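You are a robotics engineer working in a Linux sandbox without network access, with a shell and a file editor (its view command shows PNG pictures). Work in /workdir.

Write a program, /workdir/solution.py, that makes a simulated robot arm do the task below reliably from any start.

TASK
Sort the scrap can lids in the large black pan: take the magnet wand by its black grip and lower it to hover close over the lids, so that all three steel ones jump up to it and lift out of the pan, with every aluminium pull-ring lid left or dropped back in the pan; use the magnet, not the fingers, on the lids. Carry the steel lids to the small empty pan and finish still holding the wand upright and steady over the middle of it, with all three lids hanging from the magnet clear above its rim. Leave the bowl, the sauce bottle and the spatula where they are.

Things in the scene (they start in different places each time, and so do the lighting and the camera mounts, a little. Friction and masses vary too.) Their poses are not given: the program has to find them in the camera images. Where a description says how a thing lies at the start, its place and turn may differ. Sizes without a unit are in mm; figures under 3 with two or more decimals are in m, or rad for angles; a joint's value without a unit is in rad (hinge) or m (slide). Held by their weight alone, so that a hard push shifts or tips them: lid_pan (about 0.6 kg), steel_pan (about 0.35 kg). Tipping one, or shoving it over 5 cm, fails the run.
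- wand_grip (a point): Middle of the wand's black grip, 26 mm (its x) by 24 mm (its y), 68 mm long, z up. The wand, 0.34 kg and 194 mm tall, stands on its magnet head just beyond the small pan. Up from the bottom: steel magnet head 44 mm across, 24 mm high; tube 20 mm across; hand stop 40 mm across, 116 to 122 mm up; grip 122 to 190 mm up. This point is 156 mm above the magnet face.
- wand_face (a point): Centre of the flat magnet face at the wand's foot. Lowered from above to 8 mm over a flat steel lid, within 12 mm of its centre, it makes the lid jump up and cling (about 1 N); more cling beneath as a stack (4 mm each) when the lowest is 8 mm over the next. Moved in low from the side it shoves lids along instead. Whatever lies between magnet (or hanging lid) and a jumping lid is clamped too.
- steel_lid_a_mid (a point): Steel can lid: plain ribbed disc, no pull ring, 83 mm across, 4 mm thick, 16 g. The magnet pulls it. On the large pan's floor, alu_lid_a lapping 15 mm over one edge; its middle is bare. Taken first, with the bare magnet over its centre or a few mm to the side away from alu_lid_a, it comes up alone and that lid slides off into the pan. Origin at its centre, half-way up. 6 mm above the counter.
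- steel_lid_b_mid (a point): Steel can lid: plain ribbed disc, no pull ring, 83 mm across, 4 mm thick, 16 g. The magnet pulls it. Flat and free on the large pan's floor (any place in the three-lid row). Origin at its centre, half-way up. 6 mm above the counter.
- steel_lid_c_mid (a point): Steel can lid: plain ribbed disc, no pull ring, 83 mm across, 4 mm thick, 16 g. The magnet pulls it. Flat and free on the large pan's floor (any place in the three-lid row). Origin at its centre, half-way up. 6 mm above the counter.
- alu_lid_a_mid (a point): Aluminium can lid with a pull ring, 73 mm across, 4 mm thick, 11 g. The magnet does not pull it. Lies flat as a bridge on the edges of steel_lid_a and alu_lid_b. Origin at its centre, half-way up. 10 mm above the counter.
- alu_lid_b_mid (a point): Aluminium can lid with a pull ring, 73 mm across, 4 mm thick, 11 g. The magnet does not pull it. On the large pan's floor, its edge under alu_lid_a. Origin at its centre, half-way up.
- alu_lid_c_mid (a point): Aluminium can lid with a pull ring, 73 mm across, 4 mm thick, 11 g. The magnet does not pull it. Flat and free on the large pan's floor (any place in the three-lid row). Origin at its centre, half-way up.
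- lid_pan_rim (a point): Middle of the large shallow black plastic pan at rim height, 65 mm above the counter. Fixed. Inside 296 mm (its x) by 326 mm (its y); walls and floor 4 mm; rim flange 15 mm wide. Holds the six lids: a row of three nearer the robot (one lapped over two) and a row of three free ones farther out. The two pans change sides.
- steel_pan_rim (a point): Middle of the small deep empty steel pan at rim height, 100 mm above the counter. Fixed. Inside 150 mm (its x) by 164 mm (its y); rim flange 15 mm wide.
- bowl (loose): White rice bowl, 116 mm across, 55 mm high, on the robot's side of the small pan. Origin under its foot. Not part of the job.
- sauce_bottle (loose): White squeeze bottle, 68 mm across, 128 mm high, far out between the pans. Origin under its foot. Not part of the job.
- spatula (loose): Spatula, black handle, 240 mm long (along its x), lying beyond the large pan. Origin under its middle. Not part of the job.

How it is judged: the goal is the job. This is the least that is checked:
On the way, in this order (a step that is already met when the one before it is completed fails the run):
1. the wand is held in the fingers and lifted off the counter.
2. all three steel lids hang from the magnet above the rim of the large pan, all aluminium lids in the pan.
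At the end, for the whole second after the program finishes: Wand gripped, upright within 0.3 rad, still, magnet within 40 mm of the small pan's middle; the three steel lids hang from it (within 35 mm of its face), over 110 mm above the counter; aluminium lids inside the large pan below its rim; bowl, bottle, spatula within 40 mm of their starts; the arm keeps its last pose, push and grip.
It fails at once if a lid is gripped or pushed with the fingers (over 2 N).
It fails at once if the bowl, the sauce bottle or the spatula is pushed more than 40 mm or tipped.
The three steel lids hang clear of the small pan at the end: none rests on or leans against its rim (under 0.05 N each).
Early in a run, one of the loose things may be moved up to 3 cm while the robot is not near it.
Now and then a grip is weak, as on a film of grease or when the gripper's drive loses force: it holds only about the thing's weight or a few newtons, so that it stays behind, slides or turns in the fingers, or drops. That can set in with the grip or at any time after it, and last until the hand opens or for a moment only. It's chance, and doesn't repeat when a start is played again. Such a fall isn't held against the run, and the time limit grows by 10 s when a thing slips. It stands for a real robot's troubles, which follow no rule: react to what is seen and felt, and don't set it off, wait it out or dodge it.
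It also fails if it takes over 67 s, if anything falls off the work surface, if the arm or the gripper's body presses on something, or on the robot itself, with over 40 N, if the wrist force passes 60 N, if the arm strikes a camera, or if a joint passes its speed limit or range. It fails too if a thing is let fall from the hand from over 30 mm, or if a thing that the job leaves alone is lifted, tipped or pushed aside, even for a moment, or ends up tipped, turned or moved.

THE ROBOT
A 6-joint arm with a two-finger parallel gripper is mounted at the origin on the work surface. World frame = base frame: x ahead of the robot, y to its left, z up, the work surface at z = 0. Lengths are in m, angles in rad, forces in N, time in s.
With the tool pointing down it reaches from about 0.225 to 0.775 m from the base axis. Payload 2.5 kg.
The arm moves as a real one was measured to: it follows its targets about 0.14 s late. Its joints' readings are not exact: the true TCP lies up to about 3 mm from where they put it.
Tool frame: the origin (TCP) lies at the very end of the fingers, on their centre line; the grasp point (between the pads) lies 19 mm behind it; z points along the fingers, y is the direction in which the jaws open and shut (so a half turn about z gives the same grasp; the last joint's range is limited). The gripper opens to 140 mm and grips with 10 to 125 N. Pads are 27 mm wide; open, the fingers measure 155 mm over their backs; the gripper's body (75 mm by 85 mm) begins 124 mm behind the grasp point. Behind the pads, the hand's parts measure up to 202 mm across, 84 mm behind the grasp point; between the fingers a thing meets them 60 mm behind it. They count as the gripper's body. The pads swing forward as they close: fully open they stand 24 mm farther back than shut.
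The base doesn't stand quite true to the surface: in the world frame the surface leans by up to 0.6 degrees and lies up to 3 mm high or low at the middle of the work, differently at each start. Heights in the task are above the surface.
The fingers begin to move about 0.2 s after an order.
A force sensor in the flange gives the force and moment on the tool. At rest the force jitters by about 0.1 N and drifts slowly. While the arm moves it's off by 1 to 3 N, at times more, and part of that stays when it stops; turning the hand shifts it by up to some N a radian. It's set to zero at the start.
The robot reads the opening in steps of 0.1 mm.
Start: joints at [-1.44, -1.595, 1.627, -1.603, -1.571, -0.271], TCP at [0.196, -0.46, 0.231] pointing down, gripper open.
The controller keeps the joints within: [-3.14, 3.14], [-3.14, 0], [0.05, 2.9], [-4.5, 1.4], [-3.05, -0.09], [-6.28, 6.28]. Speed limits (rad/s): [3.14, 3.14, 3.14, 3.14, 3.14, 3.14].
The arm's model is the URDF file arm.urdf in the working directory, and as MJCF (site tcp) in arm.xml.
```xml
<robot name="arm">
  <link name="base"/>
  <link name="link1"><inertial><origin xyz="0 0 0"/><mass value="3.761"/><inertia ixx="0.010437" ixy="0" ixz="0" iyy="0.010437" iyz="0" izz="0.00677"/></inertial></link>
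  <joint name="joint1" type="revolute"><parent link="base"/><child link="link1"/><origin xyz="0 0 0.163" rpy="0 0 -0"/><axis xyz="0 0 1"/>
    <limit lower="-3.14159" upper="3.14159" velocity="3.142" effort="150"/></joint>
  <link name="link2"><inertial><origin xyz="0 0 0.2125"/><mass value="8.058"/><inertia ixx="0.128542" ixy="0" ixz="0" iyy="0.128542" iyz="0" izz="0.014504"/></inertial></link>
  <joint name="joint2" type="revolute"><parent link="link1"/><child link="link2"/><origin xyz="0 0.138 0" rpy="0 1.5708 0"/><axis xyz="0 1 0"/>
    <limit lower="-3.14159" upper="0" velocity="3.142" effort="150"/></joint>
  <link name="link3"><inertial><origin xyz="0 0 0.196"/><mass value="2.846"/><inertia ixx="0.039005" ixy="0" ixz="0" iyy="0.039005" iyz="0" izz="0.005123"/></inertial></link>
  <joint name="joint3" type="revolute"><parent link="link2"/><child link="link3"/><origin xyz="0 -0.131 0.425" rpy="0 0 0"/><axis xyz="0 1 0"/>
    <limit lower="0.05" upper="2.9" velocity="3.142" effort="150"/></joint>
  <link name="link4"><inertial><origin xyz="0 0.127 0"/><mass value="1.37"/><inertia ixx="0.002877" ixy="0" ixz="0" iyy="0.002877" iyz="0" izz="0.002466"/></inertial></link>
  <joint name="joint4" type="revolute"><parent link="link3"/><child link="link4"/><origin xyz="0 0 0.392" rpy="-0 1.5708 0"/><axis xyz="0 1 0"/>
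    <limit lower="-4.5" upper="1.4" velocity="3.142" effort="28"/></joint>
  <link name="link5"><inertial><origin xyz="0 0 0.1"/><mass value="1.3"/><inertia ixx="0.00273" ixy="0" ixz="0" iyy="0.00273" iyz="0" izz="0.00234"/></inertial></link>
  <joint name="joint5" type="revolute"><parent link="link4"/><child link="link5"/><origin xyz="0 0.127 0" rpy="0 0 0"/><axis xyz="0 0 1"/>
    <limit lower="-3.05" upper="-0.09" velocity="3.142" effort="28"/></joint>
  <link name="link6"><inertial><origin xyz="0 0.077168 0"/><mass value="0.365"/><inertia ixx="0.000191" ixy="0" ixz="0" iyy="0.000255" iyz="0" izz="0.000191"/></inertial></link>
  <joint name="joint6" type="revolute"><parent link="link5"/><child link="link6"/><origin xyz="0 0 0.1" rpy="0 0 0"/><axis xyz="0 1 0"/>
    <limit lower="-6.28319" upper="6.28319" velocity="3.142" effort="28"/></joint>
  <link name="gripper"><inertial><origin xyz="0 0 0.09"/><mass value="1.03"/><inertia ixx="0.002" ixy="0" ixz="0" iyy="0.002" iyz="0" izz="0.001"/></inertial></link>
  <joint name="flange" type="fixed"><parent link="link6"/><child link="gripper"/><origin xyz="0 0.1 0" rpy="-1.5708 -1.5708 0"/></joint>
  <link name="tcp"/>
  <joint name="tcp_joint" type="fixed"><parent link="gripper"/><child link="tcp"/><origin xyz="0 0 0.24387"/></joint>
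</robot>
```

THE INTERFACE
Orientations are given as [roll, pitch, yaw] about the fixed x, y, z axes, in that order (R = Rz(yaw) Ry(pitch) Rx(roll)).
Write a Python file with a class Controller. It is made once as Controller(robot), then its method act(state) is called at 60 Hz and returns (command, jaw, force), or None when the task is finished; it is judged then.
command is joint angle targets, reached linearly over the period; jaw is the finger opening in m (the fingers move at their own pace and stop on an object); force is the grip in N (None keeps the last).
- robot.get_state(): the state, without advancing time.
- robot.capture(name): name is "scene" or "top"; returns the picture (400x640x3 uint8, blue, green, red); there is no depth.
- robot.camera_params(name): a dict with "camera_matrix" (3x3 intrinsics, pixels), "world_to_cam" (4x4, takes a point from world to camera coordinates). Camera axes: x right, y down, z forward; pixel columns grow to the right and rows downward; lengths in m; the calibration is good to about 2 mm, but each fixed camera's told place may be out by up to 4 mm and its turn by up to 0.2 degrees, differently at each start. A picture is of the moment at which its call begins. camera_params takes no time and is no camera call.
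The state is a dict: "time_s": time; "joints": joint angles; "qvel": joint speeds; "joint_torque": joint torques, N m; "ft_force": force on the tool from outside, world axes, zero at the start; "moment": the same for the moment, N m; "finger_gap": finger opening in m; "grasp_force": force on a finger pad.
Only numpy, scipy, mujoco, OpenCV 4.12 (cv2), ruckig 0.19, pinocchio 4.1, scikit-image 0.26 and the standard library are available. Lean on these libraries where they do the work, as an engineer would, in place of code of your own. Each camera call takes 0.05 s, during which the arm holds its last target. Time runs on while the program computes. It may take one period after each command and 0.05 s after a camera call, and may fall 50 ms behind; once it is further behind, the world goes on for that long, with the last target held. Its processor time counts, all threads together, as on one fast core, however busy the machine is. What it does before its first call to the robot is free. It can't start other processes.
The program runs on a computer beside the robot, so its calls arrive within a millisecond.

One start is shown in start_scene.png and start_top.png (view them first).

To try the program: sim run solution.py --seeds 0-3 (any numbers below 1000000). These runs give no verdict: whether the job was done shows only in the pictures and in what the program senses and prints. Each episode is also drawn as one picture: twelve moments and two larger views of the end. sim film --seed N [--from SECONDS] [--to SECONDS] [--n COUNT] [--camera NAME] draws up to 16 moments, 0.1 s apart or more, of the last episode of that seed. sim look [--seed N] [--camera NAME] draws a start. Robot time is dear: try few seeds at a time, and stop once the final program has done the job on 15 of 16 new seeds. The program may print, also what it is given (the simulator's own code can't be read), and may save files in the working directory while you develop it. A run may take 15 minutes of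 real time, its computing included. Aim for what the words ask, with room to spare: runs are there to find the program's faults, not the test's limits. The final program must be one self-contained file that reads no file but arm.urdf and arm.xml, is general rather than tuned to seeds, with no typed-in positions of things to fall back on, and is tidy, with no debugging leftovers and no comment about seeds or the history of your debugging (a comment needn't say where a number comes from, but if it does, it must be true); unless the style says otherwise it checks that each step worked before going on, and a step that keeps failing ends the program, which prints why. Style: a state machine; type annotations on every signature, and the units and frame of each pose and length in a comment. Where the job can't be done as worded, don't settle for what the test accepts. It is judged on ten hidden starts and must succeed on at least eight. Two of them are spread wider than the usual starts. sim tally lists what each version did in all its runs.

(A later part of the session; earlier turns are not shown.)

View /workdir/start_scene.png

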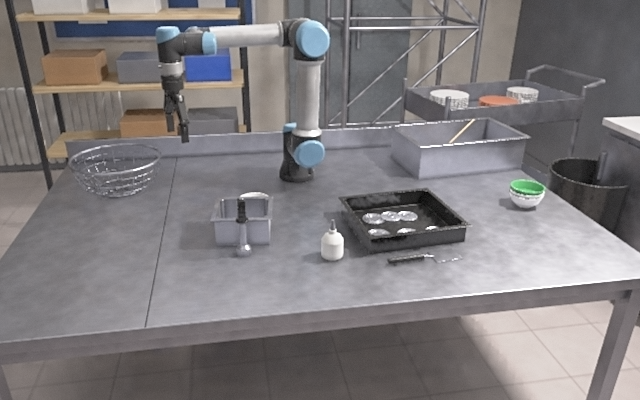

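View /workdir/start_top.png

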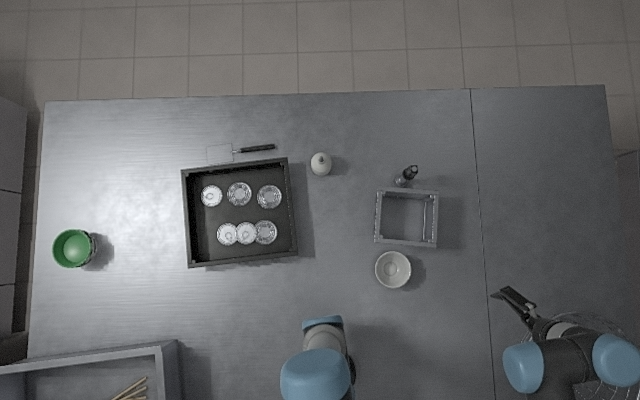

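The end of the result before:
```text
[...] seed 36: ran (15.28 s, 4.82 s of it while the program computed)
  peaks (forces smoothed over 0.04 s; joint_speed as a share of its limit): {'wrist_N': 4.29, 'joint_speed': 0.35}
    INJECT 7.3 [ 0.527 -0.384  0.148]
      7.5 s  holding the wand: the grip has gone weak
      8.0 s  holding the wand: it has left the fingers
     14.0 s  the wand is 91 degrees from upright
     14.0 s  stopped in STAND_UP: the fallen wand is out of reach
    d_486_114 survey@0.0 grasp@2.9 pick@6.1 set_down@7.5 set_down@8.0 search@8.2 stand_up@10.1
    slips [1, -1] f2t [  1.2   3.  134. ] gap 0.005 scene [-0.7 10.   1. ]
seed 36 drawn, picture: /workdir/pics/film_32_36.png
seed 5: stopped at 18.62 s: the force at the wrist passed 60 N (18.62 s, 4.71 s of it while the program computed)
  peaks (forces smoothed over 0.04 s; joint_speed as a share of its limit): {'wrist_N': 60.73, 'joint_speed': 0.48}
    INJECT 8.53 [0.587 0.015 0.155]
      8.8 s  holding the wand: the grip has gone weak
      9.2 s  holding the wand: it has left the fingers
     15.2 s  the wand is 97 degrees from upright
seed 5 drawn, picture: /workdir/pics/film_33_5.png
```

```bash
cd /workdir; sim film --seed 5 --from 15 --to 18.6 --n 8; ls pics | grep part
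```

View /workdir/pics/film_33_5.png

```text
picture: /workdir/pics/part_1_5.png
part_0_1.png
part_1_5.png
```

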